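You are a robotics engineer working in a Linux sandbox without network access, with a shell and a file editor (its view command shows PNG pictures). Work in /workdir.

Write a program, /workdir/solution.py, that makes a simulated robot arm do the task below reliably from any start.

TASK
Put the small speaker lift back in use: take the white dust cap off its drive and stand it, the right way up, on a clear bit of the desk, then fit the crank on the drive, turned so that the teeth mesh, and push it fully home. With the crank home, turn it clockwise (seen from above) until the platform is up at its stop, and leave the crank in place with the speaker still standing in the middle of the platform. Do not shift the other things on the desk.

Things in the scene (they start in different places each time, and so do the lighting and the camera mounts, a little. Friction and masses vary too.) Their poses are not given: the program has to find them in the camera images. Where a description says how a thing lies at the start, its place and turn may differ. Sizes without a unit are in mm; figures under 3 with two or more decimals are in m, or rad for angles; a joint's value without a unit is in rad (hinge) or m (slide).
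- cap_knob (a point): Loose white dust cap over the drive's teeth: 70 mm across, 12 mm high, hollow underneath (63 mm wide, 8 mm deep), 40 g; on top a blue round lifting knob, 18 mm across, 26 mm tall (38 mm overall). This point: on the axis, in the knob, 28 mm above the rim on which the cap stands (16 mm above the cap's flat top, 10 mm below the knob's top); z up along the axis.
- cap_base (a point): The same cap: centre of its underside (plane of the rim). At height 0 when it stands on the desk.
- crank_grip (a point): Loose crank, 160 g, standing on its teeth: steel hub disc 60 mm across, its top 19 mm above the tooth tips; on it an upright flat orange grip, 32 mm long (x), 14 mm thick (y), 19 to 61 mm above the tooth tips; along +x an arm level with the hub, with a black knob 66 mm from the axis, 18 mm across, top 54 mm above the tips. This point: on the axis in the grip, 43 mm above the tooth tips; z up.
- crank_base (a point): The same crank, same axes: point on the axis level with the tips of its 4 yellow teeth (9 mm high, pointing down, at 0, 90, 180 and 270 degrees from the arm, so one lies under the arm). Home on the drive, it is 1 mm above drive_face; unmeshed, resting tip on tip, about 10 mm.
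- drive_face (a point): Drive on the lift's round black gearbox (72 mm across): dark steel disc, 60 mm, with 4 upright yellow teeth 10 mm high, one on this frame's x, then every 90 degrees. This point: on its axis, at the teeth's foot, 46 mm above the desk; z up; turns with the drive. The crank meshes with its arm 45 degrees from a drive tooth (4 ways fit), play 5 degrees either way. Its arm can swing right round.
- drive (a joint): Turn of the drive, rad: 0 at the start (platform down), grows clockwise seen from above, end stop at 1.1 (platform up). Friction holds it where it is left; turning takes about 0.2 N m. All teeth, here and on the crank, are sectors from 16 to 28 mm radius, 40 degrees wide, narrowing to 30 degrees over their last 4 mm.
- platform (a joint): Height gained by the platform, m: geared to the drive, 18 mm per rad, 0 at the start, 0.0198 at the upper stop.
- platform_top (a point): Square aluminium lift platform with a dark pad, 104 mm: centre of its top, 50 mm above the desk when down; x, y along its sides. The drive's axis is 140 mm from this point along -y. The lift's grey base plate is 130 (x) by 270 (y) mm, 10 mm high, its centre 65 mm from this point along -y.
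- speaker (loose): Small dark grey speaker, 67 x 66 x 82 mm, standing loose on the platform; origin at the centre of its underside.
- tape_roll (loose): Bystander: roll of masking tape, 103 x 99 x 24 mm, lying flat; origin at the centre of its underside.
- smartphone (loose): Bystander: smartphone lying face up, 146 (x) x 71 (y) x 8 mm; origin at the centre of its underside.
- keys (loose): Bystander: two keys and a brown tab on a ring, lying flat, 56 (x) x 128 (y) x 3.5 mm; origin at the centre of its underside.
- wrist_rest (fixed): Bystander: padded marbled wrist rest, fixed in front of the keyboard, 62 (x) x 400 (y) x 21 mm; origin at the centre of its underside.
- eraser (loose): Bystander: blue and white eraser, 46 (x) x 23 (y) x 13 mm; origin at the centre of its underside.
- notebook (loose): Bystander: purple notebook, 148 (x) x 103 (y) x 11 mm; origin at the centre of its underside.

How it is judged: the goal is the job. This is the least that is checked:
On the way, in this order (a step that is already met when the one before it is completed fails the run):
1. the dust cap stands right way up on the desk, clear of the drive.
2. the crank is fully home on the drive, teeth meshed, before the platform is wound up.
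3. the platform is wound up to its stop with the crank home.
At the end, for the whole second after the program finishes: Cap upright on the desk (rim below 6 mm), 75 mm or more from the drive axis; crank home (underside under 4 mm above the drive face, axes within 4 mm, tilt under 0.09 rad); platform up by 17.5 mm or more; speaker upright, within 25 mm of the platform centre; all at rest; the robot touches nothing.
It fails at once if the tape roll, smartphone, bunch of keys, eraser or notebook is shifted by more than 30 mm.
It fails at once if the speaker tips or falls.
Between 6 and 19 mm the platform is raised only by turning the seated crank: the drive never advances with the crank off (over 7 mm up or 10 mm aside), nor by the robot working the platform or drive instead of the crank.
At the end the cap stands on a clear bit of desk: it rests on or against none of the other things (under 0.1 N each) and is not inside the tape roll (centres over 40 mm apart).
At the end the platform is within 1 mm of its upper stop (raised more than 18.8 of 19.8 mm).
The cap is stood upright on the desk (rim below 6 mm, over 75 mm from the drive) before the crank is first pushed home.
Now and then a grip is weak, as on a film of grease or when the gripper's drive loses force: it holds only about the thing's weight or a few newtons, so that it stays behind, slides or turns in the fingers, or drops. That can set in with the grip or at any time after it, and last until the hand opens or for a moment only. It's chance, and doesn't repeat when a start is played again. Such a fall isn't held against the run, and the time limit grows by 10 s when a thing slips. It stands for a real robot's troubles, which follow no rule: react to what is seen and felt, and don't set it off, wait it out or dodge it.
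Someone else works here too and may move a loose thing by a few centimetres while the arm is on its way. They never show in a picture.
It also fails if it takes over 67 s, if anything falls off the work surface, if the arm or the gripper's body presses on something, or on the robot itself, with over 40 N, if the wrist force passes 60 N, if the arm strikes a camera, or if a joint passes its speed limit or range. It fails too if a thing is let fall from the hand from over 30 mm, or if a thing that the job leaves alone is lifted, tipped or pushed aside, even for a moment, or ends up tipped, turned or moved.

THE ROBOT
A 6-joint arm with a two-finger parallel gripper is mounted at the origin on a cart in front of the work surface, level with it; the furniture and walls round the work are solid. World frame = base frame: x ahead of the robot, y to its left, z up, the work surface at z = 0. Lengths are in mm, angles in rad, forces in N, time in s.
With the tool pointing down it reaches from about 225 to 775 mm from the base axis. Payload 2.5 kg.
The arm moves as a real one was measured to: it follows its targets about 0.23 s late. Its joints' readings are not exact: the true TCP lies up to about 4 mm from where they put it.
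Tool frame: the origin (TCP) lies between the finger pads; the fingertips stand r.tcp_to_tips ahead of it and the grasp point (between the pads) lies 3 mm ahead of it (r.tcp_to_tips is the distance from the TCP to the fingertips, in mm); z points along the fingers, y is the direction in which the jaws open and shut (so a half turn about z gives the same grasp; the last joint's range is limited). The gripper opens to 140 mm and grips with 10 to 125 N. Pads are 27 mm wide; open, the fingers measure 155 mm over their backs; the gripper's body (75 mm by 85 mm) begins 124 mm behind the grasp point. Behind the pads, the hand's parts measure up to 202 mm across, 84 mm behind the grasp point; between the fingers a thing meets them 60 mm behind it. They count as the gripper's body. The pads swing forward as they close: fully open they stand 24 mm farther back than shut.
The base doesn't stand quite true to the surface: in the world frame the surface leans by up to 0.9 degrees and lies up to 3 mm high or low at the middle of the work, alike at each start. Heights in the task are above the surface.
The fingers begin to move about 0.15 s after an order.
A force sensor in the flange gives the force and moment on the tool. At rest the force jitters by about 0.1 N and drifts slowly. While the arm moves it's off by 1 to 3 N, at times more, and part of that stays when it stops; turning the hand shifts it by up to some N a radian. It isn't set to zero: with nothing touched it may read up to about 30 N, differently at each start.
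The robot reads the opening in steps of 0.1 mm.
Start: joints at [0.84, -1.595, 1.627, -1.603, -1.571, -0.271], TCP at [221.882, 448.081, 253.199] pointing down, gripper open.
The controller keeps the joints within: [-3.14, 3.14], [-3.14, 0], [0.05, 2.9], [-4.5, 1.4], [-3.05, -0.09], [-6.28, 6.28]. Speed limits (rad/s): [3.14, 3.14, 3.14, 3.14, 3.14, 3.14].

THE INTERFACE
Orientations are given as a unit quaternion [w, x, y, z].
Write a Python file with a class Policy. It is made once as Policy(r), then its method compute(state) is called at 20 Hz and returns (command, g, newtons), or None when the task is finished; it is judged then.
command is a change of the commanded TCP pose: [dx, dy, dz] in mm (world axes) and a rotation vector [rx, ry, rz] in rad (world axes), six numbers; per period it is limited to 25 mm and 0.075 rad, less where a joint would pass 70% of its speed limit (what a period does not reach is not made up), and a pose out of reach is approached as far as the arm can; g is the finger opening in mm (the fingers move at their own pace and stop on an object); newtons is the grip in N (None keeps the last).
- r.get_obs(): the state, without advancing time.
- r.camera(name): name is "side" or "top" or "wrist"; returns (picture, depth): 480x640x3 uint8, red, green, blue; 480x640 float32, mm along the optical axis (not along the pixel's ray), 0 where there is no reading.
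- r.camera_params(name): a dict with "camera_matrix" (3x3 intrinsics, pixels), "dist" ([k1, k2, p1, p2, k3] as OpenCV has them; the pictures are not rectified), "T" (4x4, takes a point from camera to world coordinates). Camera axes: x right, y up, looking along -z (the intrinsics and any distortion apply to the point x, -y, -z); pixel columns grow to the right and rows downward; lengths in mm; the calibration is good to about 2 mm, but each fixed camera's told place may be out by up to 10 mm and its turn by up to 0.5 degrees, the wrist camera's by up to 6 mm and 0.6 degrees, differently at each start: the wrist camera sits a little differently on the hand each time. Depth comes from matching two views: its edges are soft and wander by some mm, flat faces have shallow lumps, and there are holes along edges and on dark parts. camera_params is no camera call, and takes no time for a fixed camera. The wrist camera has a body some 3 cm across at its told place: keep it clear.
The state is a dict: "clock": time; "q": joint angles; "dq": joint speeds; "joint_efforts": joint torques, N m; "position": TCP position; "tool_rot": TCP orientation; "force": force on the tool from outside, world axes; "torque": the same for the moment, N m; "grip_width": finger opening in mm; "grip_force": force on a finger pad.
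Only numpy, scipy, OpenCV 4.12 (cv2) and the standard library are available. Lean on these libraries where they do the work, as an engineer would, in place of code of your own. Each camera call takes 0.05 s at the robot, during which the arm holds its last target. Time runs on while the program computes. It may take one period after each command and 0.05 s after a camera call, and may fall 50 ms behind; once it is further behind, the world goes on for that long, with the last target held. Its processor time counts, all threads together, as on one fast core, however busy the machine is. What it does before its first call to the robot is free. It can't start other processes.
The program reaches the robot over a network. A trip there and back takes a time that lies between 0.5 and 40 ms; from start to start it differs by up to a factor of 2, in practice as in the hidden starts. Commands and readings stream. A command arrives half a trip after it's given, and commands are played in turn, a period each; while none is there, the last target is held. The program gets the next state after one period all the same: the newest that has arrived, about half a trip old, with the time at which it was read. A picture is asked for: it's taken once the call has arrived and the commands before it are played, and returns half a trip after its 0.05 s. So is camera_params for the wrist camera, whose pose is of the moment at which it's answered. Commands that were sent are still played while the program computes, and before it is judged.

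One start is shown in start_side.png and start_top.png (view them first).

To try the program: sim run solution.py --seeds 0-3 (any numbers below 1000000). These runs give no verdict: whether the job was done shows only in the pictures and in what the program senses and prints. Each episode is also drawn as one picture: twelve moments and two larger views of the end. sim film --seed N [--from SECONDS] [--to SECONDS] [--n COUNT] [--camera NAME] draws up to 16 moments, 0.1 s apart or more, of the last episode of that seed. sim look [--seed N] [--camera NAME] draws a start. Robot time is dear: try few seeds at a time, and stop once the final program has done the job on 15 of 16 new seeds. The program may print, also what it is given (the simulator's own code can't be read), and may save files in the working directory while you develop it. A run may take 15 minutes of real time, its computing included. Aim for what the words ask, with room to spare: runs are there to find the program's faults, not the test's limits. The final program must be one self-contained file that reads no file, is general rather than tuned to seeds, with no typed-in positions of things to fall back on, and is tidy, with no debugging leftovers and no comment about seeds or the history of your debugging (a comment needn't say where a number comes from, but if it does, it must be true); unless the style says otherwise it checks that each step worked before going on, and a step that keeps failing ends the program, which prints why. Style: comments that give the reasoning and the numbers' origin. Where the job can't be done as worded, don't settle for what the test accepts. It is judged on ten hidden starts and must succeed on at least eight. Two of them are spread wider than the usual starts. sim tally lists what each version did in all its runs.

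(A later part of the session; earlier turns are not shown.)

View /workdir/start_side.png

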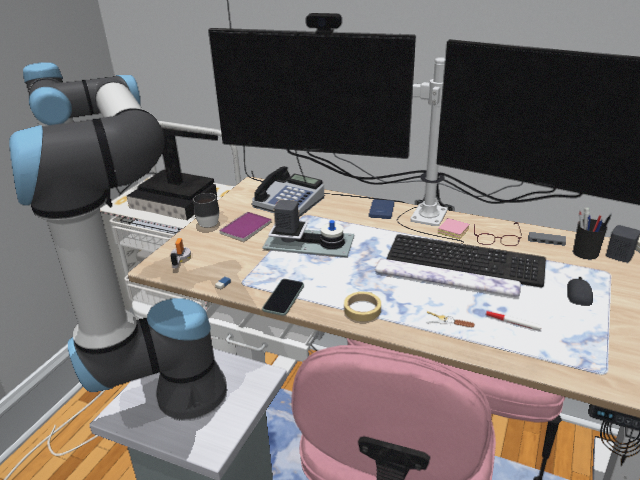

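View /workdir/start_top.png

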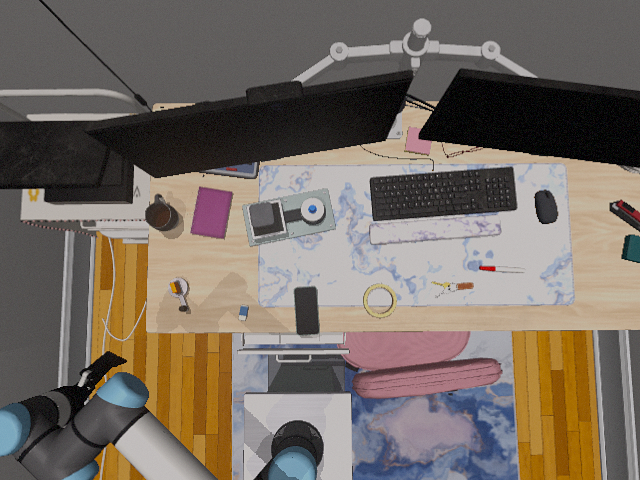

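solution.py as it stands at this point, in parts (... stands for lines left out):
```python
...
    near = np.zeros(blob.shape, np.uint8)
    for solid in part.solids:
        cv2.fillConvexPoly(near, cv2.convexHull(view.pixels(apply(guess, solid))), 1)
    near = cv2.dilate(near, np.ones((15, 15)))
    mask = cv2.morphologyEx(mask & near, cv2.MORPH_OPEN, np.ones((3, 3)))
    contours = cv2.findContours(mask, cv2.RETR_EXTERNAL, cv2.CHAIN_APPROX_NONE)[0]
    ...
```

```bash
cd /workdir; cat > t3.py <<'E'
from u import *
import solution as S
np.set_printoptions(suppress=True,precision=2,linewidth=220)
ls=S.least_squares;F=[]
def l2(*a,**k):
    f=ls(*a,**k);F.append(f);return f
S.least_squares=l2
for f in glob.glob('d/run*'):
  L=pickle.load(open(f,'rb'));lens=S.Lens(L['wrist'])
  for l in L['loc']:
    if l[1]=='crank' and l[3]==50:
      for g,o in [(1,0),(.85,35),(1.35,0),(.6,0)]:
        p=L['pics'][l[0]];v=S.View(lens,np.clip(p[1]*float(g)+o,0,255).astype(np.uint8),p[2].astype(np.float32)/20,l[5],l[6]);F.clear()
        T=S.locate(v,S.CRANK,l[2],50,True);r=F[-1].fun if F else np.zeros(1)
        print(l[0],g,(np.linalg.inv(l[6])@T)[0,3].round(2),F[-1].x if F else None,F[-1].nfev if F else 0,len(r),r[:2],r[-2:],np.median(abs(r)).round(2))
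E
python3 t3.py
```

```text
13 1 -0.31 [-1.33] 7 28 [-0.02 -0.02] [-0.  0.] 0.03
13 0.85 -0.3 [-1.47] 7 28 [-0.02 -0.02] [-0.  0.] 0.03
13 1.35 -0.31 [-1.49] 7 28 [-0.01 -0.02] [0. 0.] 0.02
13 0.6 -0.34 [-1.28] 6 28 [0. 0.] [0.02 0.02] 0.01
14 1 -0.28 [-1.44] 7 28 [-0.03 -0.03] [-0.02 -0.01] 0.04
14 0.85 -0.11 [-1.62] 7 26 [-0.12 -0.12] [-0.1  -0.09] 0.13
14 1.35 -0.3 [-1.58] 7 28 [-0.02 -0.02] [-0.01 -0.  ] 0.03
14 0.6 -0.22 [-1.75] 8 28 [-0.06 -0.06] [-0.04 -0.04] 0.07
15 1 -0.31 [-1.55] 7 26 [ 0. -0.] [-0.03 -0.02] 0.02
15 0.85 -0.24 [-1.66] 7 26 [-0.04 -0.04] [-0.06 -0.06] 0.06
15 1.35 -0.31 [-1.53] 7 28 [0. 0.] [-0.02 -0.02] 0.02
15 0.6 -0.23 [-1.66] 7 28 [-0.04 -0.04] [-0.06 -0.06] 0.06
19 1 -0.32 [-1.45] 6 26 [0.42 0.41] [0.39 0.4 ] 0.4
19 0.85 -0.32 [-1.56] 7 26 [0.42 0.42] [0.39 0.4 ] 0.4
19 1.35 -0.32 [-1.52] 6 26 [0.41 0.41] [0.39 0.39] 0.4
19 0.6 -0.32 [-1.42] 5 26 [0.42 0.42] [0.39 0.4 ] 0.4
20 1 -0.52 [-2.24] 6 28 [0.56 0.55] [0.42 0.42] 0.44
20 0.85 -0.49 [-2.16] 7 26 [0.51 0.51] [0.47 0.47] 0.48
20 1.35 -0.53 [-2.2] 7 28 [0.56 0.56] [0.42 0.43] 0.44
20 0.6 -0.48 [-2.15] 7 26 [0.5 0.5] [0.47 0.47] 0.48
21 1 -0.56 [-1.99] 7 28 [0.58 0.58] [0.44 0.44] 0.44
21 0.85 -0.36 [-1.86] 7 26 [0.44 0.44] [0.41 0.41] 0.42
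21 1.35 -0.53 [-1.75] 6 28 [0.56 0.56] [0.43 0.43] 0.44
21 0.6 -0.52 [-1.86] 7 26 [0.52 0.52] [0.48 0.49] 0.5
```

```bash
cd /workdir; sed -i 's/near = cv2.dilate(near, np.ones((15, 15)))/near = cv2.dilate(near, np.ones((21, 21)))/' solution.py; python3 mkdev.py False; sim run dev.py --seeds 60-67 | grep -v -E "drawn|printed|mount"; OMP_NUM_THREADS=1 python3 rp.py | cut -c1-1500 | grep -v "^[0-4] cap"
```

```bash
cd /workdir; sed -n '1,/^# -* the robot/p' solution.py
```

```bash
cd /workdir; sed -n '/^# -* the robot/,$p' solution.py
```

```text
seed 60: ran (36.48 s, 0.61 s of it while the program computed)
  peaks (forces smoothed over 0.04 s; joint_speed as a share of its limit): {'wrist_N': 15.43, 'joint_speed': 0.42}
    log 222161515
      WEAK 8.90 cap 7 pick_up/move/follow/step
     14.8 s  the cap stands on the desk
     30.2 s  the crank is pushed home, 0.6 mm over the drive's face
     35.1 s  the crank is home, the platform up by 19.9 mm
     35.1 s  done
seed 61: ran (39.96 s, 0.47 s of it while the program computed)
  peaks (forces smoothed over 0.04 s; joint_speed as a share of its limit): {'wrist_N': 15.66, 'joint_speed': 0.44}; upsets: ['crank was moved 24 mm at 1.0 s']
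    log 222161606
     14.1 s  the cap stands on the desk
      WEAK 21.77 crank 15 fit_crank/pick_up/move/follow/step
     23.2 s  no firm grip on the crank: gripping again
     33.7 s  the crank is pushed home, 0.7 mm over the drive's face
     38.6 s  the crank is home, the platform up by 19.8 mm
     38.6 s  done
seed 62: ran (35.42 s, 0.59 s of it while the program computed)
  peaks (forces smoothed over 0.04 s; joint_speed as a share of its limit): {'wrist_N': 16.44, 'joint_speed': 0.46}; upsets: ['crank was moved 25 mm at 17.7 s']
    log 222161423
     14.4 s  the cap stands on the desk
      WEAK 22.31 crank 41 fit_crank/pick_up/settle/step
     29.1 s  the crank is pushed home, 0.5 mm over the drive's face
     34.0 s  the crank is home, the platform up by 20.1 mm
     34.0 s  done
seed 63: ran (35.97 s, 0.33 s of it while the program computed)
  peaks (forces smoothed over 0.04 s; joint_speed as a share of its limit): {'wrist_N': 20.42, 'joint_speed': 0.46}; upsets: ['crank was moved 30 mm at 17.6 s']
    log 222161840
     14.1 s  the cap stands on the desk
      WEAK 21.83 crank 41 fit_crank/pick_up/move/follow/step
     29.7 s  the crank is pushed home, 0.5 mm over the drive's face
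     34.6 s  the crank is home, the platform up by 19.9 mm
     34.6 s  done
seed 64: ran (34.84 s, 0.37 s of it while the program computed)
  peaks (forces smoothed over 0.04 s; joint_speed as a share of its limit): {'wrist_N': 16.91, 'joint_speed': 0.46}; upsets: ['crank was moved 25 mm at 1.1 s']
    log 222255458
     14.1 s  the cap stands on the desk
     28.6 s  the crank is pushed home, 0.7 mm over the drive's face
     33.5 s  the crank is home, the platform up by 20.0 mm
     33.5 s  done
seed 65: ran (41.22 s, 0.34 s of it while the program computed)
  peaks (forces smoothed over 0.04 s; joint_speed as a share of its limit): {'wrist_N': 18.33, 'joint_speed': 0.47}; upsets: ['crank was moved 23 mm at 22.0 s']
    log 222259875
      WEAK 8.51 cap 8 pick_up/move/follow/step
     10.3 s  no firm grip on the cap: gripping again
     18.6 s  the cap stands on the desk
     34.9 s  the crank is pushed home, 0.6 mm over the drive's face
     39.8 s  the crank is home, the platform up by 20.2 mm
     39.8 s  done
seed 66: ran (40.35 s, 0.31 s of it while the program computed)
  peaks (forces smoothed over 0.04 s; joint_speed as a share of its limit): {'wrist_N': 15.24, 'joint_speed': 0.44}; upsets: ['crank was moved 17 mm at 0.6 s']
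    log 222268721
     14.1 s  the cap stands on the desk
      WEAK 22.49 crank 13 fit_crank/pick_up/move/follow/step
     23.9 s  no firm grip on the crank: gripping again
     34.1 s  the crank is pushed home, 0.5 mm over the drive's face
     39.0 s  the crank is home, the platform up by 19.8 mm
     39.0 s  done
seed 67: ran (33.64 s, 0.31 s of it while the program computed)
  peaks (forces smoothed over 0.04 s; joint_speed as a share of its limit): {'wrist_N': 16.83, 'joint_speed': 0.42}
    log 222273081
     14.3 s  the cap stands on the desk
     27.5 s  the crank is pushed home, 0.7 mm over the drive's face
     32.3 s  the crank is home, the platform up by 20.2 mm
     32.3 s  done
8 run
0 crank 0 44 none 0 med [0.03 0.  ] max [0.07 0.08]
0 crank 1 32 none 0 med [0.01 0.  ] max [0.04 0.  ]
0 drive 0 10 none 0 med [0.02 0.  ] max [0.03 0.01]
1 crank 0 44 none 0 med [0.13 0.11] max [0.6  1.03]
1 crank 1 32 none 0 med [0.07 0.  ] max [0.62 0.  ]
1 drive 0 10 none 0 med [0.04 0.06] max [0.1  0.15]
2 crank 0 44 none 0 med [0.02 0.02] max [0.31 0.37]
2 crank 1 32 none 0 med [0. 0.] max [0.1 0. ]
2 drive 0 10 none 0 med [0.01 0.03] max [0.05 0.13]
3 crank 0 44 none 0 med [0.01 0.02] max [0.28 1.04]
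3 crank 1 32 none 0 med [0.04 0.  ] max [0.25 0.  ]
3 drive 0 10 none 0 med [0.01 0.03] max [0.05 0.14]
4 crank 0 44 none 0 med [0.14 0.12] max [0.49 1.1 ]
4 crank 1 32 none 0 med [0.1 0. ] max [0.61 0.  ]
4 drive 0 10 none 0 med [0.08 0.1 ] max [0.13 0.17]
[(0, 'cap', False, np.float64(13.366978376726536), 0, 'd/run_221930243.pkl', 2), (0, 'cap', False, np.float64(13.561622798649722), 0, 'd/run_222037026.pkl', 2), (4, 'cap', True, nan, nan, 'd/run_222037026.pkl', 6), (0, 'cap', False, np.float64(18.264806275049448), 0, 'd/run_222161423.pkl', 2), (0, 'cap', False, np.float64(10.855989092612099), 0, 'd/run_222161515.pkl', 2), (0, 'cap', False, np.float64(8.5367847590947), 0, 'd/run_222161606.pkl', 2), (0, 'cap', False, np.float64(22.7597757364927), 0, 'd/run_222161840.pkl', 2), (0, 'cap', False, np.float64(10.837565974124228), 0, 'd/run_222255458.pkl', 2), (0, 'cap', False, np.float64(4.090287986457907), 0, 'd/run_222259875.pkl', 2), (0, 'cap', False, np.float64(17.724584797275984), 0, 'd/run_222268721.pkl', 2), (0, 'cap', False, np.float64(6.668101350473406), 0, 'd/run_222273081.pkl', 2)]
```

```text
"""Put the speaker lift back in use: park the dust cap, seat the crank, wind the platform up.

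The top camera gives a rough layout; whatever is touched is measured with the wrist camera,
which is first calibrated against the last joint's axis. Heights and tilts come from depth,
places and headings from colour outlines (depth edges wander, colour edges don't).

Poses are 4x4 matrices, in mm, in the desk frame: the base frame levelled to the measured
surface. The job is written as generators that yield one command per period.
"""
from collections import deque, namedtuple

import cv2
import numpy as np
from scipy import ndimage
from scipy.optimize import least_squares
from scipy.spatial.transform import Rotation

DT = 0.05
UP = np.array([0.0, 0.0, 1.0])
FLIP = np.diag([1.0, -1.0, -1.0, 1.0])  # upright thing -> tool pointing down at it; same x

# The wrist camera sticks out 95 mm along the tool's x and the monitors stand just behind the
# work, so the tool's x (its "heading") is always kept in the half turn that faces the robot.
HEADING_AHEAD = np.pi
TRAVEL_Z = 190.0  # TCP height at which the fingertips (22 lower) clear the raised speaker (152)
LOOK_OPENING = 58.0  # wide enough for the camera to see the whole drive between the fingers
# Near a part the fingers open only 8 mm to either side: the knuckles then reach about 57 mm from
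# the axis (read off depth pictures), and the mug or the speaker may stand not much farther off.
GRIP_CLEARANCE = 16.0
HAND_RADIUS = 60.0
CARRY_FLOOR = 33.0  # things are carried low, so that a drop is harmless: just over the tape (24)

# Speed (mm/s) and acceleration (mm/s^2). With TURN_RATE (rad/s), the fastest keeps the last
# joint below the 70% of its limit at which commands are cut short.
FAST, CARRY, NEAR = (350.0, 900.0), (200.0, 450.0), (110.0, 500.0)
TURN_RATE = 1.25
STIFFNESS = 14.0   # N/mm, measured with the hand pressing down
PRESS_SPEED = 7.0  # mm/s: the lag then runs the arm under 2 mm on into a contact, below 30 N

DRIVE_TRAVEL = 1.1           # rad
PLATFORM_GAIN = 18.0         # mm per rad
TOOTH_PLAY = np.radians(5)
HOME = 2.8                   # mm over the drive's face: home is 1, tip on tip 10
LEVEL = 0.06                 # rad: a part seen to lean less than this stands level
PALEST = 65                  # lowest saturation (of 255) at which a coloured feature is sought
ATTEMPTS = 4


class Failure(Exception):
    """A step can't be completed."""


class Slipped(Exception):
    """The held thing has left the fingers."""


# ---------------------------------------------------------------- geometry

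def pose(xyz=(0, 0, 0), heading=0.0, axis=UP):
    """Pose turned by `heading` about z, then tipped the shortest way to bring z onto `axis`."""
    tip = np.cross(UP, axis)
    tip = tip / np.sinc(np.arccos(np.clip(axis[2], -1, 1)) / np.pi)
    T = np.eye(4)
    T[:3, :3] = (Rotation.from_rotvec(tip) * Rotation.from_rotvec(UP * heading)).as_matrix()
    T[:3, 3] = xyz
    return T


def apply(T, points):
    return points @ T[:3, :3].T + T[:3, 3]


def shifted(T, offset):
    return pose(offset) @ T


def heading_of(T):
    return np.arctan2(T[1, 0], T[0, 0]) % (2 * np.pi)


def tilt_of(T):
    return np.arccos(min(1.0, abs(T[2, 2])))


def rotvec_between(A, B):
    return Rotation.from_matrix(B[:3, :3] @ A[:3, :3].T).as_rotvec()


def angle_between(A, B):
    return np.linalg.norm(rotvec_between(A, B))


def gap(A, B):
    """Horizontal distance between two poses."""
    return np.linalg.norm(A[:2, 3] - B[:2, 3])


def wrap(angle, period):
    return (angle + period / 2) % period - period / 2


def tool_down(xy, z, heading):
    return pose((xy[0], xy[1], z), heading) @ FLIP


def blend(A, B, share):
    """Pose part way from A to B. The heading never passes through 0, towards the monitors."""
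    turn = heading_of(B) - heading_of(A)
    rest = rotvec_between(pose(heading=turn) @ A, B)
    T = pose(heading=share * turn) @ A
    T[:3, :3] = Rotation.from_rotvec(share * rest).as_matrix() @ T[:3, :3]
    T[:3, 3] = A[:3, 3] + share * (B[:3, 3] - A[:3, 3])
    return T


def levelled(point, normal, about):
    """Frame whose z = 0 is the given plane, and in which places near `about` keep their x, y."""
    pivot = np.r_[about, 0.0]
    return pose(pivot + UP * (normal @ (point - pivot)) / normal[2], 0, normal) @ pose(-pivot)


def fit_plane(points):
    centre = points.mean(0)
    normal = np.linalg.eigh(np.cov(points.T))[1][:, 0]
    return centre, normal * np.sign(normal[2])


def thinned(points, count):
    return points[::max(1, len(points) // count)]


# ---------------------------------------------------------------- the parts

def prism(outline, *heights):
    return np.array([(x, y, z) for z in heights for x, y in outline])


def circle(radius):
    angles = np.linspace(0, 2 * np.pi, 24, endpoint=False)
    return radius * np.c_[np.cos(angles), np.sin(angles)]


def grip(foot):
    """The crank's grip: 32 by 14 mm, its edges rounded by about 2 mm."""
    def slab(x, y):
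        return [(sx * a, sy * b) for sx in (-1, 1) for sy in (-1, 1)
                for a, b in ((x, y - 1.3), (x - 1.3, y))]
    return np.vstack([prism(slab(16, 7), foot, 59.7), prism(slab(14.7, 5.7), 61)])


def tooth(degrees):
    def sector(half):
        corners = [(16, -half), (16, half), (28, -half), (28, 0), (28, half)]
        return [(r * np.cos(np.radians(degrees + a)), r * np.sin(np.radians(degrees + a)))
                for r, a in corners]
    return np.vstack([prism(sector(20), 0, 6), prism(sector(15), 10)])


# A part is a coloured feature standing on a flat disc; its origin is the task's cap_base,
# crank_base or drive_face.
#   hue: OpenCV hue range of the feature (bright light turns the orange grip yellow)
#   solids: the feature's convex pieces, as corner points
#   disc_z, top_z: height of disc and feature   ring: radii between which the disc is seen
#   symmetry: turn after which it looks the same (0: round)
#   grasp_z: TCP height, putting the fingertips about 8 mm above the foot of the feature (the
#            camera's height on the hand is only known to 6 mm)
#   width, newtons: what is gripped, and how hard      radius: its farthest point from the axis
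# Sizes are the task's, but for the low collars at the foot of knob and grip, read off pictures.
Part = namedtuple("Part", "name hue solids disc_z top_z ring symmetry grasp_z width newtons radius")
CAP = Part("cap", (98, 122), [prism(circle(9), 14, 38), prism(circle(12.5), 12, 15)],
           12, 38, (15, 32), 0, 43, 18, 40, 35)
CRANK = Part("crank", (4, 28), [grip(foot=25)],
             19, 61, (10, 28), np.pi, 52, 14, 80, 75)
DRIVE = Part("drive", (20, 38), [tooth(a) for a in (0, 90, 180, 270)],
             0, 10, (0, 27), np.pi / 2, None, None, None, None)

# Directions tried for a part's axis: up to about 45 degrees from upright, 3 degrees apart.
_lean = np.mgrid[-0.7:0.71:0.05, -0.7:0.71:0.05].reshape(2, -1).T
_lean = _lean[np.linalg.norm(_lean, axis=1) < 0.71]
AXES = np.c_[_lean, np.sqrt(1 - (_lean ** 2).sum(1))]


def sits_well(part, hold, slide=12.0, pitch=0.15):
    """Whether a held part (`hold`: its pose in the tool frame, None if it isn't seen) is within
    `slide` mm and `pitch` rad of where it was gripped. The hand can make up for this much."""
    return (hold is not None and abs(apply(hold, UP * part.grasp_z)[2]) < slide
            and tilt_of(hold) < pitch)


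def lowest_hold(part, hold):
    """The hold to keep clearances by: a part that hangs askew counts as a level one hanging as
    low as its lowest edge, and one that isn't seen as hanging from the very fingertips."""
    if hold is None:
        return pose(UP * (part.grasp_z + 30)) @ FLIP
    if tilt_of(hold) < 0.15:
        return hold
    return pose(hold[:3, 3] + UP * part.radius * np.sin(tilt_of(hold))) @ FLIP


# ---------------------------------------------------------------- seeing

class Lens:
    def __init__(self, params):
        self.matrix, self.dist = params["camera_matrix"], params["dist"]
        pixels = np.mgrid[:480, :640][::-1].reshape(2, -1).T.astype(np.float32)
        flat = cv2.undistortPoints(pixels[:, None], self.matrix, self.dist).reshape(480, 640, 2)
        self.rays = np.dstack([flat[..., 0], -flat[..., 1], -np.ones((480, 640), np.float32)])


class View:
    """One picture, with the place of every pixel (NaN where there is no depth)."""

    def __init__(self, lens, picture, depth, camera, tool=None):
        self.lens, self.tool = lens, tool
        self.hsv = cv2.cvtColor(picture, cv2.COLOR_RGB2HSV)
        self.local = lens.rays * np.where(depth > 0, depth, np.float32("nan"))[..., None]
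        self.place(camera)

    def place(self, camera):
        self.camera = camera
        self.points = cv2.transform(self.local, camera[:3])

    def coloured(self, hue, saturation):
        return cv2.inRange(self.hsv, (hue[0], int(saturation), 38), (hue[1], 255, 255)) > 0

    def off_the_hand(self):
        """Pixels with a depth that belongs neither to the fingers nor to their blurred edges."""
        z = self.points[..., 2]
        hand = (z > self.tool[2, 3] - 30).astype(np.uint8)
        return np.isfinite(z) & (cv2.dilate(hand, np.ones((15, 15))) == 0)

    def on_image_plane(self, points):
        """Undistorted image coordinates of 3D points: pixels from the principal point, y up."""
        local = (points - self.camera[:3, 3]) @ self.camera[:3, :3]
        return local[:, :2] / -local[:, 2:] * self.lens.matrix[0, 0]

    def pixels(self, points):
        local = (points - self.camera[:3, 3]) @ self.camera[:3, :3] * (1, -1, -1)
        found = cv2.projectPoints(local, np.zeros(3), np.zeros(3), self.lens.matrix, self.lens.dist)
        return found[0].round().astype(np.int32)


def desk_plane(view, step, tolerance):
    """A point on the desk and its normal.

    The slope comes from height differences between nearby pixels, so that the 2 mm step at
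    the edge of the desk mat, like every thing on the desk, only makes outliers.
    """
    P = cv2.blur(np.nan_to_num(view.points, nan=1e5), (5, 5))[::6, ::6].astype(float)
    P[~((np.abs(P[..., 2]) < 25) & (P[..., 0] > 250))] = np.nan
    d = np.vstack([(P[step:] - P[:-step]).reshape(-1, 3),
                   (P[:, step:] - P[:, :-step]).reshape(-1, 3)])
    d = d[np.isfinite(d[:, 0])]
    if len(d) < 300:
        raise Failure("the desk is not in view")
    slope = np.zeros(2)
    for limit in tolerance * np.array([5, 3, 2, 1, 1, 1]):
        fits = np.abs(d[:, :2] @ slope - d[:, 2]) < limit
        slope = np.linalg.lstsq(d[fits, :2], d[fits, 2], rcond=None)[0]
    P = P[np.isfinite(P[..., 0])]
    middle = P[:, :2].mean(0)
    level = np.median(P[:, 2] - (P[:, :2] - middle) @ slope)
    normal = np.r_[-slope, 1.0]
    return np.r_[middle, level], normal / np.linalg.norm(normal)


def rough_place(view, part, heights):
    """Where the top camera sees the part's coloured feature, or None.

    Colour alone won't do (the eraser is blue, the floor and the coffee are orange), so the
    blob must be at the feature's height, and nothing close round it may be much taller.
    """
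    z = view.points[..., 2]
    mask = view.coloured(part.hue, 90) & (z > heights[0]) & (z < heights[1])
    labels, count = ndimage.label(mask)
    best, best_score = None, 0.0
    for label, box in enumerate(ndimage.find_objects(labels), 1):
        blob = labels[box] == label
        if not 6 <= blob.sum() <= 200:  # 3 mm pixels: some 50 to 100 are expected
            continue
        around = tuple(slice(max(0, s.start - 7), s.stop + 7) for s in box)
        place = np.median(view.points[box][blob], axis=0)
        in_reach = place[0] > 250 and np.hypot(*place[:2]) < 800
        vivid = np.percentile(view.hsv[box][blob, 1:].astype(float).prod(1), 80)
        score = vivid * min(blob.sum(), 35)
        if in_reach and np.nanpercentile(z[around], 98) < heights[1] and score > best_score:
            best, best_score = place, score
    return best


def locate(view, part, near, radius, held=False):
    """Pose of the part if the wrist camera sees it within `radius` of `near`, else None."""
    P, saturation = view.points, view.hsv[..., 1]
    # From 15 mm up: above the eraser, the keys and the wood, which share the parts' hues.
    seed = view.coloured(part.hue, PALEST) & (P[..., 2] > 15)
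    seed &= np.hypot(P[..., 0] - near[0], P[..., 1] - near[1]) < radius
    if part is DRIVE:
        seed &= np.abs(P[..., 2] - near[2]) < 20
    seed = cv2.erode(seed.astype(np.uint8), np.ones((3, 3)))
    # Dilating joins the four teeth, or a feature cut by depth holes, into one blob.
    labels = cv2.connectedComponents(cv2.dilate(seed, np.ones((45, 45) if part is DRIVE else (7, 7))))[1]
    seed = seed > 0
    vividness = np.bincount(labels[seed], (saturation[seed] - float(PALEST)) ** 2, minlength=1)
    for label in np.argsort(-vividness)[:4]:
        blob = (labels == label) & seed
        if blob.sum() < 80:
            continue
        # Wood at the blurred depth edges of tall things gets in too, but it is paler.
        blob &= saturation > 0.58 * np.percentile(saturation[blob], 85)
        guess = pose_from_depth(view, part, blob)
        found = None if guess is None else fit_outline(view, part, blob, guess, held)
        if found is not None:
            return found
    return None


def pose_from_depth(view, part, blob):
    """Axis and height from the disc under the coloured feature; place and heading roughly."""
    feature = thinned(view.points[blob].astype(float), 500)
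    middle = feature.mean(0)
    rise = part.top_z - part.disc_z
    u, v, w, h = cv2.boundingRect(blob.astype(np.uint8))
    window = np.s_[max(0, v - 70):v + h + 70:2, max(0, u - 70):u + w + 70:2]
    rest = view.points[window][~view.coloured(part.hue, PALEST)[window]].astype(float)
    rest = rest[np.linalg.norm(rest - middle, axis=1) < np.hypot(rise, part.ring[1]) + 3]
    if len(rest) < 100:
        return None

    # The axis is the direction that puts most points at the disc's depth below the feature's top.
    upright = part is DRIVE  # it is built square to the desk
    axes = UP[None] if upright else AXES
    disc = np.percentile(axes @ thinned(feature, 150).T, 85, axis=1) - rise
    votes = (np.abs(thinned(rest, 700) @ axes.T - disc) < 2).sum(0)
    axis, level = axes[votes.argmax()], disc[votes.argmax()]
    for limit in (3.0, 2.0, 1.2):
        top = feature[feature @ axis > np.percentile(feature @ axis, 85) - 2.5]
        centre = top.mean(0)
        out = np.linalg.norm(np.cross(rest - centre, axis), axis=1)
        flat = rest[(np.abs(rest @ axis - level) < limit)
                    & (out > part.ring[0]) & (out < part.ring[1])]
        if len(flat) < 60:
            return None
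        if not upright:
            axis = fit_plane(flat)[1]
        level = np.median(flat @ axis)
    if abs(np.median(top @ axis) - level - rise) > 4:
        return None

    origin = centre + axis * (level - part.disc_z - centre @ axis)
    heading = 0.0
    if part.symmetry:
        # The grip's top is a 2-fold figure and the teeth a 4-fold one: that harmonic of the
        # points' bearings gives the heading.
        order = round(2 * np.pi / part.symmetry)
        local = apply(np.linalg.inv(pose(origin, 0, axis)), top)
        heading = np.angle(((local[:, 0] + 1j * local[:, 1]) ** order).sum()) / order
    return pose(origin, heading, axis)


def fit_outline(view, part, blob, guess, held):
    """Slide and turn the model in its own plane until its outline lies on the coloured one."""
    # Saturation hardly changes in shadow, but glare lowers it, most on the shaded sides. Those
    # are seen against the grey or white disc, where a low threshold is safe; elsewhere the
    # feature must be told from wood of the same hue.
    level = np.median(view.hsv[blob, 1])
    rim = view.pixels(apply(guess, prism(circle(part.ring[1] - 2), part.disc_z)))
    on_disc = cv2.fillConvexPoly(np.zeros(blob.shape, np.uint8), rim, 1)
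    mask = view.coloured(part.hue, 0.66 * level) | (view.coloured(part.hue, 0.42 * level) & on_disc)
    # Where something of the same colour lies behind (the floor, beyond the desk's edge), the
    # outline is lost: the mask is cut off a little outside the guess, and the cuts are left out.
    near = np.zeros(blob.shape, np.uint8)
    for solid in part.solids:
        cv2.fillConvexPoly(near, cv2.convexHull(view.pixels(apply(guess, solid))), 1)
    near = cv2.dilate(near, np.ones((21, 21)))
    mask = cv2.morphologyEx(mask & near, cv2.MORPH_OPEN, np.ones((3, 3)))
    contours = cv2.findContours(mask, cv2.RETR_EXTERNAL, cv2.CHAIN_APPROX_NONE)[0]
    outline = cv2.drawContours(np.zeros_like(mask), contours, -1, 1)
    v, u = thinned(np.argwhere(outline & cv2.erode(near, np.ones((5, 5)))), 150).T
    if len(u) < 30:
        return None
    if held:
        # The pads hide the sides, but they also fix the part's y and heading: it can only slide
        # and pitch between them. So only the ends of the outline are used, to find its x.
        ends = np.abs(u - (u.min() + u.max()) / 2) < 0.25 * np.ptp(u)
        u, v = u[ends], v[ends]
        hold = np.linalg.inv(view.tool) @ guess
        pitch = np.arctan2(hold[0, 2], -hold[2, 2])
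        axis = np.array([-np.sin(pitch), 0, np.cos(pitch)])
        guess = view.tool @ pose((hold[0, 3], 0, hold[2, 3]), 0, axis) @ FLIP
        if len(u) < 4:
            return guess
    edge = view.lens.rays[v, u, :2] * view.lens.matrix[0, 0]

    def moved(free):
        x, y, arc = np.r_[free, 0, 0][:3]  # the turn as an arc at 20 mm, to be of like scale
        return guess @ pose((x, y, 0), arc / 20)

    def misfit(x):
        T, distances = moved(x), []
        for solid in part.solids:
            corners = view.on_image_plane(apply(T, solid))
            hull = corners[cv2.convexHull(corners.astype(np.float32), returnPoints=False)[:, 0]]
            side = np.roll(hull, -1, axis=0) - hull
            outward = np.c_[side[:, 1], -side[:, 0]] / np.linalg.norm(side, axis=1)[:, None]
            distances.append((edge @ outward.T - (hull * outward).sum(1)).max(1))
        return np.min(distances, axis=0) + 0.5  # contour pixels lie half a pixel inside the edge

    start = np.zeros(1 if held else 3 if part.symmetry else 2)
    fit = least_squares(misfit, start, loss="soft_l1", f_scale=0.7, xtol=1e-3, ftol=1e-3, max_nfev=15)
    if np.median(np.abs(fit.fun)) < 2.5:
        return moved(fit.x)
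    return guess if held else None  # between the fingers it can't be anything else


def platform_height(view, drive):
    """Height over the drive's face of the platform's near edge (88 mm from the axis)."""
    P = view.points - drive[:3, 3].astype(np.float32)
    out = np.hypot(P[..., 0], P[..., 1])
    z = P[(out > 92) & (out < 104) & (P[..., 2] > -2) & (P[..., 2] < 32), 2]
    if len(z) < 150:
        raise Failure("the platform is not in view")
    # The speaker's side may get into the ring, so take the densest layer.
    counts, edges = np.histogram(z, np.arange(-2, 33))
    return float(np.median(z[np.abs(z - edges[counts.argmax()] - 0.5) < 3]))


# ---------------------------------------------------------------- the desk map

class DeskMap:
    """Heights (both cameras) and bare desk (wrist camera) on a grid round the robot's reach."""
    CELL = 5.0
    CORNER = np.array([150.0, -750.0])
    SHAPE = (150, 300)

    def __init__(self, top_points):
        self.xy = self.CORNER + self.CELL * (np.indices(self.SHAPE).transpose(1, 2, 0) + 0.5)
        z = top_points[..., 2]
        self.height = np.nan_to_num(self.rasterise(top_points[(z > -15) & (z < 200)]), nan=-99)
        self.height = ndimage.grey_closing(self.height, size=3)  # fill depth holes
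        self.to_edge = self.distance(~ndimage.binary_fill_holes(self.height > -15))
        overhead = top_points[(z > 200) & (top_points[..., 0] > 550)]
        self.to_monitor = self.distance(np.isfinite(self.rasterise(overhead)))
        self.bare = np.zeros(self.SHAPE, bool)
        self.level = np.zeros(self.SHAPE)

    def index(self, xy):
        cell = np.clip((xy - self.CORNER) // self.CELL, 0, np.array(self.SHAPE) - 1).astype(int)
        return cell[..., 0], cell[..., 1]

    def rasterise(self, points, least=1):
        """Mean height in each cell."""
        flat = np.ravel_multi_index(self.index(points[:, :2]), self.SHAPE)
        count = np.bincount(flat, minlength=np.prod(self.SHAPE))
        total = np.bincount(flat, points[:, 2], minlength=len(count))
        return np.where(count >= least, total / np.maximum(count, 1), np.nan).reshape(self.SHAPE)

    def distance(self, mask):
        return ndimage.distance_transform_edt(~mask) * self.CELL

    def away_from(self, xy):
        return np.linalg.norm(self.xy - xy, axis=2)

    def add_view(self, view):
        """Bare desk is low and smooth: the keys (3.5 mm) and the mat's edge (2 mm) show as steps."""
        points = view.points[view.off_the_hand()]
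        np.maximum.at(self.height, self.index(points[::3, :2]), points[::3, 2])
        z = self.rasterise(points, least=4)
        seen = np.isfinite(z)
        step = (ndimage.maximum_filter(np.where(seen, z, -1e3), 3)
                - ndimage.minimum_filter(np.where(seen, z, 1e3), 3))
        self.bare[seen] = ((np.abs(z) < 4.5) & (step < 1.4))[seen]
        self.level[seen] = z[seen]

    def forget(self, part, at):
        """Take a part that has been picked up off the heights."""
        near = self.away_from(at[:2, 3]) < 45
        if part is CRANK:  # its knob, at one end or the other
            for end in (-66, 66):
                near |= self.away_from(apply(at, np.array([end, 0, 40]))[:2]) < 22
        self.height[near & (self.height < at[2, 3] + part.top_z + 15)] = 0

    def clear_spot(self, start, radius, keep_off):
        """Nearby bare desk (x, y, z) for a thing of this radius, with room for the hand."""
        specks = ndimage.binary_opening(~self.bare, np.ones((2, 2)))  # drop lone noisy cells
        room = self.distance(specks)
        reach = np.linalg.norm(self.xy, axis=2)
        allowed = ((room > radius + 10) & (self.distance(self.height > 65) > 95)
                   & (self.to_monitor > 110) & (self.to_edge > 70) & (reach > 330) & (reach < 720))
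        for xy, distance in keep_off:
            allowed &= self.away_from(xy) > distance
        if not allowed.any():
            return None
        # Room counts up to 35 mm to spare, enough for a neighbour being moved a little.
        score = np.minimum(room, radius + 35) - 0.1 * self.away_from(start)
        best = np.unravel_index(np.where(allowed, score, -np.inf).argmax(), self.SHAPE)
        return np.r_[self.xy[best], np.median(self.level[self.away_from(self.xy[best]) < radius])]

    def route(self, start, goal, sweep, obstacles):
        """Low path (x, y, z) for the underside of a carried thing.

        Of a family of curves, takes the one that is shortest and lowest, stays over the desk
        and keeps off the monitors: it goes round the speaker rather than over it.
        """
        height = np.where(self.height > 28, self.height, 0)  # CARRY_FLOOR sees to the rest
        for xy, radius, top in obstacles:
            height = np.where(self.away_from(xy) < radius, np.maximum(height, top), height)
        size = 2 * round(sweep / self.CELL) + 1
        disc = cv2.getStructuringElement(cv2.MORPH_ELLIPSE, (size, size))
        needed = np.maximum(cv2.dilate(height.astype(np.float32), disc) + 10, CARRY_FLOOR)
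        cost = (1 + (needed - CARRY_FLOOR) / 20 + np.maximum(0, 55 - self.to_edge) / 3
                + np.maximum(0, 100 - self.to_monitor))

        chord = goal[:2] - start[:2]
        across = np.array([-chord[1], chord[0]]) / max(np.linalg.norm(chord), 1e-6)
        t = np.linspace(0, 1, 60)
        bows = np.mgrid[-300:301:30, -300:301:30].reshape(2, -1).T
        aside = bows @ np.array([3 * t * (1 - t) ** 2, 3 * t ** 2 * (1 - t)])  # cubic Beziers
        curves = start[:2] + t[:, None] * chord + aside[..., None] * across
        steps = np.linalg.norm(np.diff(curves, axis=1), axis=2)
        best = (steps * cost[self.index(curves[:, 1:])]).sum(1).argmin()

        # Climb early and come down late, on ramps: the lagging arm cuts corners.
        along = np.r_[0, steps[best].cumsum()]
        z = needed[self.index(curves[best])].astype(float)
        z[0], z[-1] = max(z[0], start[2]), max(z[-1], goal[2])
        z = (z - 0.6 * np.maximum(0, np.abs(along[:, None] - along) - 15)).max(1)
        return np.c_[curves[best], z]


# ---------------------------------------------------------------- the robot
```

```text
# ---------------------------------------------------------------- the robot

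class Arm:
    """Motion, force and the wrist camera, in the desk frame."""

    def __init__(self, r):
        self.r = r
        self.frame = np.eye(4)  # desk frame -> base frame
        self.wrenches = deque(maxlen=3)
        self.update(r.get_obs())
        self.target = self.measured()
        params = r.camera_params("wrist")
        self.lens = Lens(params)
        self.mount = np.linalg.inv(self.target) @ params["T"]  # camera -> tool
        self.opening, self.newtons = LOOK_OPENING, 20.0
        self.holding = None

    def update(self, state):
        self.state = state
        self.wrenches.append(np.r_[state["force"], state["torque"]])

    def wrench(self):
        return np.mean(self.wrenches, axis=0)

    def measured(self):
        T = pose(self.state["position"])
        T[:3, :3] = Rotation.from_quat(np.roll(self.state["tool_rot"], -1)).as_matrix()
        return np.linalg.inv(self.frame) @ T

    def set_frame(self, frame):
        self.target = np.linalg.inv(frame) @ self.frame @ self.target
        self.frame = frame

    def view(self):
        picture, depth = self.r.camera("wrist")
        self.update(self.r.get_obs())
        tool = self.measured()
        return View(self.lens, picture, depth, tool @ self.mount, tool)

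    def step(self, T):
        """One period towards T. An empty hand is noticed here, whatever the motion."""
        if self.holding and self.state["grip_width"] < self.holding.width - 8:
            raise Slipped
        R = self.frame[:3, :3]
        command = np.r_[R @ (T[:3, 3] - self.target[:3, 3]), R @ rotvec_between(self.target, T)]
        self.target = T
        yield command

    def wait(self, seconds):
        for _ in range(round(seconds / DT)):
            yield from self.step(self.target)

    def settle(self, tolerance=0.3):
        """Wait for the arm, 0.23 s behind, to catch up."""
        for _ in range(20):
            yield from self.step(self.target)
            now = self.measured()
            error = max(np.linalg.norm(now[:3, 3] - self.target[:3, 3]),
                        100 * angle_between(now, self.target))
            if error < tolerance:
                return
        if error > 3:  # the controller cut a command short: go on from where the arm is
            self.target = now

    def follow(self, places, goal, pace):
        """Run the TCP through `places` with a trapezoid speed, turning evenly to goal's attitude."""
        start = self.target
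        places = np.vstack([start[:3, 3], places])
        along = np.r_[0, np.linalg.norm(np.diff(places, axis=0), axis=1).cumsum()] + 1e-9
        turn = max(abs(heading_of(goal) - heading_of(start)), angle_between(start, goal))
        speed, accel = pace
        length = max(along[-1], turn * speed / TURN_RATE, 1e-3)
        speed = min(speed, np.sqrt(length * accel))
        duration = length / speed + speed / accel
        t = np.arange(0.5 * DT, duration + 0.5 * DT, DT)
        shares = np.clip(np.minimum(t, duration - t) * accel, 1e-3, speed).cumsum()
        for share in shares / shares[-1]:
            T = blend(start, goal, share)
            T[:3, 3] = [np.interp(share * along[-1], along, axis) for axis in places.T]
            yield from self.step(T)

    def move(self, goal, pace=NEAR):
        yield from self.follow([goal[:3, 3]], goal, pace)

    def lift_and_follow(self, places, goal, pace):
        """As follow, but if the way starts well above, don't turn before getting up there."""
        if places[0, 2] - self.target[2, 3] > 30:
            yield from self.move(shifted(self.target, UP * (places[0, 2] - self.target[2, 3])))
        yield from self.follow(places, goal, pace)

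    def travel(self, goal, opening=LOOK_OPENING):
        """Move the empty hand: straight if it is a short way, else up, over everything, down."""
        self.opening = min(self.opening, opening)  # open wider only once it is there
        if gap(self.target, goal) < 45:
            yield from self.move(goal, FAST)
        else:
            z = max(TRAVEL_Z, goal[2, 3])
            corners = [np.r_[self.target[:2, 3], max(z, self.target[2, 3])], np.r_[goal[:2, 3], z]]
            yield from self.follow(corners + [goal[:3, 3]], goal, FAST)
        self.opening = opening
        yield from self.settle()

    def while_grip_holds(self, motion):
        """Play a motion, but break it off (False) if the force on the pads sags."""
        firm = self.state["grip_force"]
        for command in motion:
            yield command
            if self.state["grip_force"] < 0.65 * firm:
                return False
        return True

    def close_on(self, part):
        """Grip; True if the fingers stop at the part's width (pads give by about 3 mm)."""
        self.opening, self.newtons = 0.0, part.newtons
        yield from self.wait(0.35)
        for _ in range(20):
            before = self.state["grip_width"]
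            yield from self.wait(DT)
            if abs(before - self.state["grip_width"]) < 0.15:
                break
        if -6 < self.state["grip_width"] - part.width < 3:
            self.holding = part
        return self.holding is not None

    def let_go(self, part):
        self.holding, self.opening = None, part.width + GRIP_CLEARANCE
        for _ in range(20):
            yield from self.wait(DT)
            if self.state["grip_width"] > self.opening - 4:
                return

    def give_way(self, force, deadband):
        """Sideways step that relieves a force. The arm answers five periods late, so to stay
        stable this takes off only about a tenth of the force per period."""
        size = np.linalg.norm(force[:2])
        return 0.008 * force[:2] * max(0.0, 1 - deadband / max(size, 1e-6))

    def press_down(self, stroke, newtons):
        """Lower by up to `stroke` mm, until this load is felt."""
        rest = self.wrench()
        for period in range(max(0, round(stroke / (PRESS_SPEED * DT))) + 7):  # 7 for the lag
            force = (self.wrench() - rest)[:3]
            if force[2] > newtons:
                ease = self.measured()[2, 3] - self.target[2, 3] - newtons / STIFFNESS
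                yield from self.step(shifted(self.target, UP * max(0.0, ease)))
                yield from self.wait(0.2)
                return
            down = PRESS_SPEED * DT if period * PRESS_SPEED * DT < stroke else 0.0
            yield from self.step(shifted(self.target, np.r_[self.give_way(force, 2.0), -down]))


# ---------------------------------------------------------------- the job

class Policy:
    def __init__(self, r):
        self.r = r
        self.arm = Arm(r)
        self.job = self.run()

    def compute(self, state):
        self.arm.update(state)
        command = next(self.job, None)
        return None if command is None else (command, self.arm.opening, self.arm.newtons)

    def say(self, text):
        print(f"{self.arm.state['clock']:5.1f} s  {text}")

    def run(self):
        try:
            yield from self.survey()
            yield from self.park_cap()
            yield from self.measure_drive()
            yield from self.crank_up()
            self.say("done")
        except Failure as why:
            self.say(f"stopped: {why}")

    # ---- finding things

    def survey(self):
        """Find cap and crank from above, calibrate over the cap, and map the desk."""
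        arm = self.arm
        params = self.r.camera_params("top")
        lens = Lens(params)
        for _ in range(ATTEMPTS):
            top = View(lens, *self.r.camera("top"), params["T"])
            point, normal = desk_plane(top, 12, 3.0)
            top.place(np.linalg.inv(levelled(point, normal, point[:2])) @ params["T"])
            knob = rough_place(top, CAP, (55, 105))
            handle = rough_place(top, CRANK, (29, 74))
            if knob is not None and handle is not None:
                break
        else:
            raise Failure("the top camera doesn't show both the cap and the crank")

        views = []
        for heading in (HEADING_AHEAD - np.pi / 4, HEADING_AHEAD + np.pi / 4):
            yield from arm.travel(tool_down(knob, TRAVEL_Z - 10, heading))
            views.append(arm.view())
        self.calibrate(views, knob)
        self.cap = locate(views[-1], CAP, knob, 60)
        if self.cap is None:
            raise Failure("the cap is not seen on the drive")

        # The cap, seen by both cameras, takes out most of the top camera's error of place.
        offset = np.r_[self.cap[:2, 3] - knob[:2], 0]
        top.place(shifted(top.camera, offset))
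        self.crank = pose(np.r_[(handle + offset)[:2], 0])
        self.drive = shifted(self.cap, -2 * UP)  # 10 mm teeth in an 8 mm hollow
        self.map = DeskMap(top.points)
        # The top camera can't tell the crank's heading, and it may yet be moved: it is taken off
        # the heights whole, and put in by name when a route is planned.
        self.map.height[(self.map.away_from(self.crank[:2, 3]) < 85) & (self.map.height < 65)] = 0
        for view in views:
            self.map.add_view(view)

    def calibrate(self, views, knob):
        """Correct the camera's mount from two views that differ by a turn of the last joint.

        An error in the mount turns with the hand while the world doesn't, so the mount's tilt is
        the one that makes the desk's normals agree, and its offset the one that makes the cap's
        places agree.
        """
        arm = self.arm

        def remount(mount):
            arm.mount = mount
            for view in views:
                view.place(view.tool @ mount)

        def tool_offset(seen):
            first, second = (view.tool[:2, :2] for view in views)
            return np.linalg.solve(first - second, seen[1][:2] - seen[0][:2])

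        lean = tool_offset([desk_plane(view, 12, 0.6)[1] for view in views])
        mount = pose(axis=np.r_[-lean, np.sqrt(1 - lean @ lean)]) @ arm.mount
        mount[:3, 3] = arm.mount[:3, 3]
        remount(mount)
        caps = [locate(view, CAP, knob, 60) for view in views]
        if any(cap is None for cap in caps):
            raise Failure("the wrist camera doesn't show the cap")
        offset = tool_offset([apply(cap, UP * 26) for cap in caps])
        if np.linalg.norm(offset) > 12 or np.linalg.norm(lean) > 0.025:  # twice the stated errors
            raise Failure("the wrist camera's calibration is not believable")
        remount(shifted(mount, np.r_[offset, 0]))

        frame = levelled(*desk_plane(views[-1], 12, 0.6), knob[:2])
        arm.set_frame(frame)
        for view in views:
            view.tool = np.linalg.inv(frame) @ view.tool
        remount(arm.mount)

    def grasp_pose(self, part, at, ahead):
        """Tool pose on the part, with the equivalent heading that is nearest to `ahead`."""
        axis, tilt = at[:3, 2], tilt_of(at)
        heading, symmetry = heading_of(at), part.symmetry
        if not symmetry:
            # A round knob goes between the jaws any way round; if it leans, so that it leans
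            # along the pads.
            heading, symmetry = (np.arctan2(axis[1], axis[0]) if tilt > LEVEL else ahead), np.pi
        # Favour the hand's present heading a little, lest noise swing it to and fro.
        ahead += np.clip(heading_of(self.arm.target) - ahead, -0.2, 0.2)
        heading = ahead + wrap(heading - ahead, symmetry)
        # The hand leans with a part that was dropped askew, as far as the things round it allow.
        place = apply(at, UP * part.grasp_z)
        if tilt > LEVEL:
            lean = min(tilt, 0.4)
            axis = np.r_[axis[:2] * np.sin(lean) / np.sin(tilt), np.cos(lean)]
        wrist = place + 330 * axis
        if tilt <= LEVEL or self.map.to_monitor[self.map.index(wrist[:2])] < 80:
            axis = UP
        return pose(place, heading, axis) @ FLIP

    def search(self, part, near):
        """Look for a part from travel height; from several sides, as the fingers hide some desk."""
        arm = self.arm
        for heading in (heading_of(arm.target), HEADING_AHEAD - 1.0, HEADING_AHEAD + 1.0):
            yield from arm.travel(tool_down(near, TRAVEL_Z, heading))
            view = arm.view()
            found = locate(view, part, near, 220)
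            if found is not None:
                self.map.add_view(view)
                return found
        raise Failure(f"the {part.name} is out of sight, or has fallen over")

    def measure_drive(self):
        """Measure the bare drive from nearly the pose in which the crank will be fitted."""
        arm = self.arm
        for height in (80, 110):
            yield from arm.travel(tool_down(self.drive[:2, 3], self.drive[2, 3] + height,
                                            HEADING_AHEAD + np.pi / 8))
            view = arm.view()
            drive = locate(view, DRIVE, self.drive[:3, 3], 45)
            if drive is not None:
                self.drive, self.platform_down = drive, platform_height(view, drive)
                return
        raise Failure("the drive's teeth are not seen")

    # ---- handling

    def reach_for(self, part, at, ahead=HEADING_AHEAD):
        """Bring the open fingers round the part and return its pose.

        It may have been moved meanwhile, so the hand only comes down from a pose where a fresh
        look agrees with it, and looks once more before the fingers are closed.
        """
        arm = self.arm
        # Fingertips 12 mm above the part's top.
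        standoff = pose(-UP * (part.top_z - part.grasp_z + self.r.tcp_to_tips + 12))
        for _ in range(ATTEMPTS + 2):
            hover = self.grasp_pose(part, at, ahead) @ standoff
            yield from arm.travel(hover, part.width + GRIP_CLEARANCE)
            seen = locate(arm.view(), part, at[:3, 3], 110)
            if seen is None:
                at = yield from self.search(part, at[:3, 3])
                continue
            at = seen
            grasp = self.grasp_pose(part, at, ahead)
            if gap(grasp @ standoff, hover) > 6 or angle_between(grasp, hover) > 0.17:
                continue
            yield from arm.move(grasp)
            yield from arm.settle(0.6)
            seen = locate(arm.view(), part, at[:3, 3], 110)
            if seen is not None and gap(seen, at) < 3:
                return seen
            yield from arm.move(grasp @ standoff)
            at = at if seen is None else seen
        raise Failure(f"the hand can't be lined up with the {part.name}")

    def in_hand(self, part):
        """The held part's pose in the tool frame, or None if it isn't seen there."""
        view = self.arm.view()
        seen = locate(view, part, view.tool[:3, 3], 50, held=True)
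        return None if seen is None else np.linalg.inv(view.tool) @ seen

    def pick_up(self, part, at):
        """Grip the part and lift it a little; returns its pose in the hand."""
        arm = self.arm
        for _ in range(ATTEMPTS):
            at = yield from self.reach_for(part, at)
            # A part that lay askew is bound to shift as the fingers close.
            slide, pitch = (3.5, 0.07) if tilt_of(at) <= LEVEL else (10, 1.0)
            try:
                if (yield from arm.close_on(part)):
                    yield from arm.move(shifted(arm.target, UP * 14))
                    yield from arm.settle(1.5)
                    hold = self.in_hand(part)
                    if sits_well(part, hold, slide, pitch):
                        self.map.forget(part, at)
                        return hold
                    yield from self.lower(part, hold, at[2, 3])
            except Slipped:
                pass
            self.say(f"no firm grip on the {part.name}: gripping again")
            yield from arm.let_go(part)
        raise Failure(f"the {part.name} keeps slipping")

    def lower(self, part, hold, level):
        """Bring a held part down until it is felt to stand at `level`, or should be there."""
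        arm = self.arm
        above = (arm.target @ lowest_hold(part, hold))[2, 3] - level - 3
        if above > 0:
            yield from arm.move(shifted(arm.target, -UP * above))
            yield from arm.settle(0.8)
        under_tcp = part.grasp_z if hold is None else hold[2, 3]
        yield from arm.press_down(arm.target[2, 3] - under_tcp - level + 3, 2.5)

    def carry(self, part, hold, goal, fussy=False):
        """Carry the held part by a low route, to end above the pose `goal`.

        If the grip is felt to give, the hand stops and looks, as the part may now hang lower.
        Returns its pose in the hand at the end; if `fussy`, as soon as it no longer sits well.
        """
        arm = self.arm
        obstacles = [(self.drive[:2, 3], 40, self.drive[2, 3] + DRIVE.top_z)]
        if part is CAP:
            obstacles.append((self.crank[:2, 3], 80, CRANK.top_z))
        else:
            obstacles.append((self.cap[:2, 3], 20, CAP.top_z))
        for _ in range(ATTEMPTS):
            if fussy and not sits_well(part, hold):
                return hold
            low = lowest_hold(part, hold)
            start = (arm.target @ low)[:3, 3]
            path = self.map.route(start, goal[:3, 3], max(part.radius, HAND_RADIUS) + 8, obstacles)
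            end = shifted(goal, path[-1] - goal[:3, 3]) @ np.linalg.inv(low)
            path += np.linspace(arm.target[:3, 3] - start, end[:3, 3] - path[-1], len(path))
            arrived = yield from arm.while_grip_holds(arm.lift_and_follow(path, end, CARRY))
            yield from arm.settle(0.8)
            hold = self.in_hand(part)
            if arrived:
                return hold
            self.say(f"the grip on the {part.name} gave a little")
        raise Failure(f"the {part.name} keeps sliding in the fingers")

    def recover(self, part):
        """After a drop: get the fingers out of the way and find the part again."""
        arm = self.arm
        self.say(f"the {part.name} slipped out of the fingers")
        arm.holding = None
        here = arm.measured()
        yield from arm.move(shifted(arm.target, UP * 40), FAST)
        yield from arm.let_go(part)
        return (yield from self.search(part, here[:3, 3]))

    def set_down(self, part, hold, spot):
        """Carry the held part to a spot on the desk, stand it there and open the fingers."""
        arm = self.arm
        hold = yield from self.carry(part, hold, pose(spot, heading_of(arm.target)))
        yield from self.lower(part, hold, spot[2])
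        yield from arm.let_go(part)

    # ---- the cap

    def find_spot(self, start, radius, keep_off):
        """A clear spot on the desk, looking further round if the views so far show none."""
        arm = self.arm
        for side in (-170, 170, None):
            spot = self.map.clear_spot(start, radius, keep_off)
            if spot is not None:
                return spot
            if side is None or arm.holding:
                raise Failure("no clear bit of desk is seen")
            yield from arm.travel(tool_down(start + (-40, side), TRAVEL_Z + 30, HEADING_AHEAD))
            self.map.add_view(arm.view())

    def park_cap(self):
        arm = self.arm
        for _ in range(ATTEMPTS):
            # Outside the crank's sweep on the drive, and on the desk even if it has been moved.
            keep_off = [(self.drive[:2, 3], 125), (self.crank[:2, 3], 165)]
            spot = yield from self.find_spot(self.cap[:2, 3], 35, keep_off)
            hold = yield from self.pick_up(CAP, self.cap)
            try:
                yield from self.set_down(CAP, hold, spot)
                yield from arm.move(shifted(arm.target, UP * 70), FAST)
                yield from arm.settle(1.0)
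                self.cap = locate(arm.view(), CAP, spot, 80)
                if self.cap is None:
                    self.cap = yield from self.search(CAP, spot)
            except Slipped:
                self.cap = yield from self.recover(CAP)
            view = arm.view()
            self.map.add_view(view)
            if self.cap_is_parked(view):
                self.say("the cap stands on the desk")
                return
            self.say("the cap is not standing clear: moving it again")
        raise Failure("the cap can't be stood on a clear bit of desk")

    def cap_is_parked(self, view):
        """Upright, at desk level, clear of drive and crank, and with nothing against its rim."""
        P = view.points - self.cap[:3, 3].astype(np.float32)
        out = np.hypot(P[..., 0], P[..., 1])
        ring = P[(out > 40) & (out < 45) & view.off_the_hand(), 2]
        return (tilt_of(self.cap) < 0.035 and abs(self.cap[2, 3]) < 4
                and gap(self.cap, self.drive) > 100 and gap(self.cap, self.crank) > 115
                and len(ring) > 100 and np.mean(ring > 3) < 0.03)

    # ---- the crank

    def crank_up(self):
        """Seat the crank and wind; after every go, let go and judge by a picture what is left."""
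        arm = self.arm
        self.crank = yield from self.search(CRANK, self.crank[:3, 3])
        remaining = DRIVE_TRAVEL
        for _ in range(ATTEMPTS + 1):
            at_stop = False
            try:
                if self.is_home(self.crank):
                    self.crank = yield from self.reach_for(CRANK, self.crank,
                                                           HEADING_AHEAD + remaining / 2)
                    ready = yield from arm.close_on(CRANK)
                else:
                    ready = yield from self.fit_crank()
                if ready:
                    at_stop = yield from self.wind(remaining)
                yield from arm.let_go(CRANK)
                where = arm.target[:3, 3]
                yield from arm.move(shifted(arm.target, UP * 55))
                yield from arm.settle()
                self.crank = locate(arm.view(), CRANK, where, 110)
                if self.crank is None:
                    self.crank = yield from self.search(CRANK, where)
            except Slipped:
                self.crank = yield from self.recover(CRANK)
            if self.is_home(self.crank):
                rise = platform_height(arm.view(), self.drive) - self.platform_down
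                self.say(f"the crank is home, the platform up by {rise:.1f} mm")
                remaining = max(0.0, DRIVE_TRAVEL - rise / PLATFORM_GAIN)
                if at_stop and remaining * PLATFORM_GAIN < 1:
                    return
        raise Failure("the platform could not be wound to its stop with the crank home")

    def is_home(self, crank):
        return (gap(crank, self.drive) < 3 and tilt_of(crank) < 0.05
                and crank[2, 3] - self.drive[2, 3] < HOME)

    def fit_crank(self):
        """Fetch the crank and push it home. If False, it has been put down somewhere instead."""
        arm = self.arm
        hold = yield from self.pick_up(CRANK, self.crank)
        for _ in range(2):
            # Of the four ways that fit, the one that leaves the hand room for the clockwise turn.
            best = HEADING_AHEAD + DRIVE_TRAVEL / 2
            heading = best + wrap(heading_of(self.drive) + np.pi / 4 - best, np.pi / 2)
            # Tips 3 mm above the drive's, 12 mm from home.
            above = pose(self.drive[:3, 3] + UP * (DRIVE.top_z + 3), heading)
            hold = yield from self.carry(CRANK, hold, above, fussy=True)
            if not sits_well(CRANK, hold):
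                if hold is not None and self.is_home(arm.measured() @ hold):
                    return False  # it has slid down onto the drive and only needs a new grip
                break
            yield from arm.move(above @ np.linalg.inv(hold))
            yield from arm.settle()
            yield from arm.press_down(12 + 3, 9.0)
            hold = self.in_hand(CRANK)
            if hold is None:
                break
            height = (arm.measured() @ hold)[2, 3] - self.drive[2, 3]
            if height < HOME:
                self.say(f"the crank is pushed home, {height:.1f} mm over the drive's face")
                return True
            self.say(f"the crank stopped {height:.1f} mm over the face: looking at the drive again")
            yield from self.recheck_drive()

        self.say("putting the crank down for a new grip")
        keep_off = [(self.drive[:2, 3], 130), (self.cap[:2, 3], 120)]
        spot = yield from self.find_spot(arm.target[:2, 3], 45, keep_off)
        yield from self.set_down(CRANK, hold, spot)
        return False

    def recheck_drive(self):
        """Lift the crank aside, out of the camera's line, and measure the drive again."""
        arm = self.arm
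        yield from arm.move(shifted(arm.target, UP * 22))
        yield from arm.move(shifted(arm.target, (0, -65, 0)))
        yield from arm.settle()
        drive = locate(arm.view(), DRIVE, self.drive[:3, 3], 40)
        if drive is not None:
            self.drive = drive

    def wind(self, remaining):
        """Turn clockwise about the drive's axis; True once the stop is felt.

        The torque reading drifts by up to 0.5 N m per radian of the hand's turn, so the stop is
        told by a sharp rise: within 0.12 rad, well over the 0.2 N m that turning takes. The last
        part is slow, as the lagging arm runs on against the stop.
        """
        arm = self.arm
        rest = arm.wrench()
        pivot = self.drive[:3, 3].copy()
        turned, rate, angles, torques = 0.0, 0.0, [], []
        while turned < remaining + 2 * TOOTH_PLAY + 0.15:
            load = arm.wrench() - rest
            angles.append(turned)
            torques.append(load[5])
            if load[5] - np.interp(turned - 0.12, angles, torques) > 0.5:
                back = heading_of(arm.measured()) - heading_of(arm.target)
                yield from arm.step(pose(pivot, back) @ pose(-pivot) @ arm.target)
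                yield from arm.wait(0.2)
                return True
            if arm.state["grip_width"] > CRANK.width + 2.5:
                self.say("the crank turns in the fingers")
                return False
            rate = min(rate + 0.15, 0.6 if turned < remaining - 0.05 else 0.15)
            turned += rate * DT
            # The force reading drifts as well, by some newtons: hence the growing deadband.
            give = np.r_[arm.give_way(load, 4 + 4 * turned), 0.008 * load[2]]
            pivot += give
            yield from arm.step(pose(pivot, -rate * DT) @ pose(give - pivot) @ arm.target)
        return False
```

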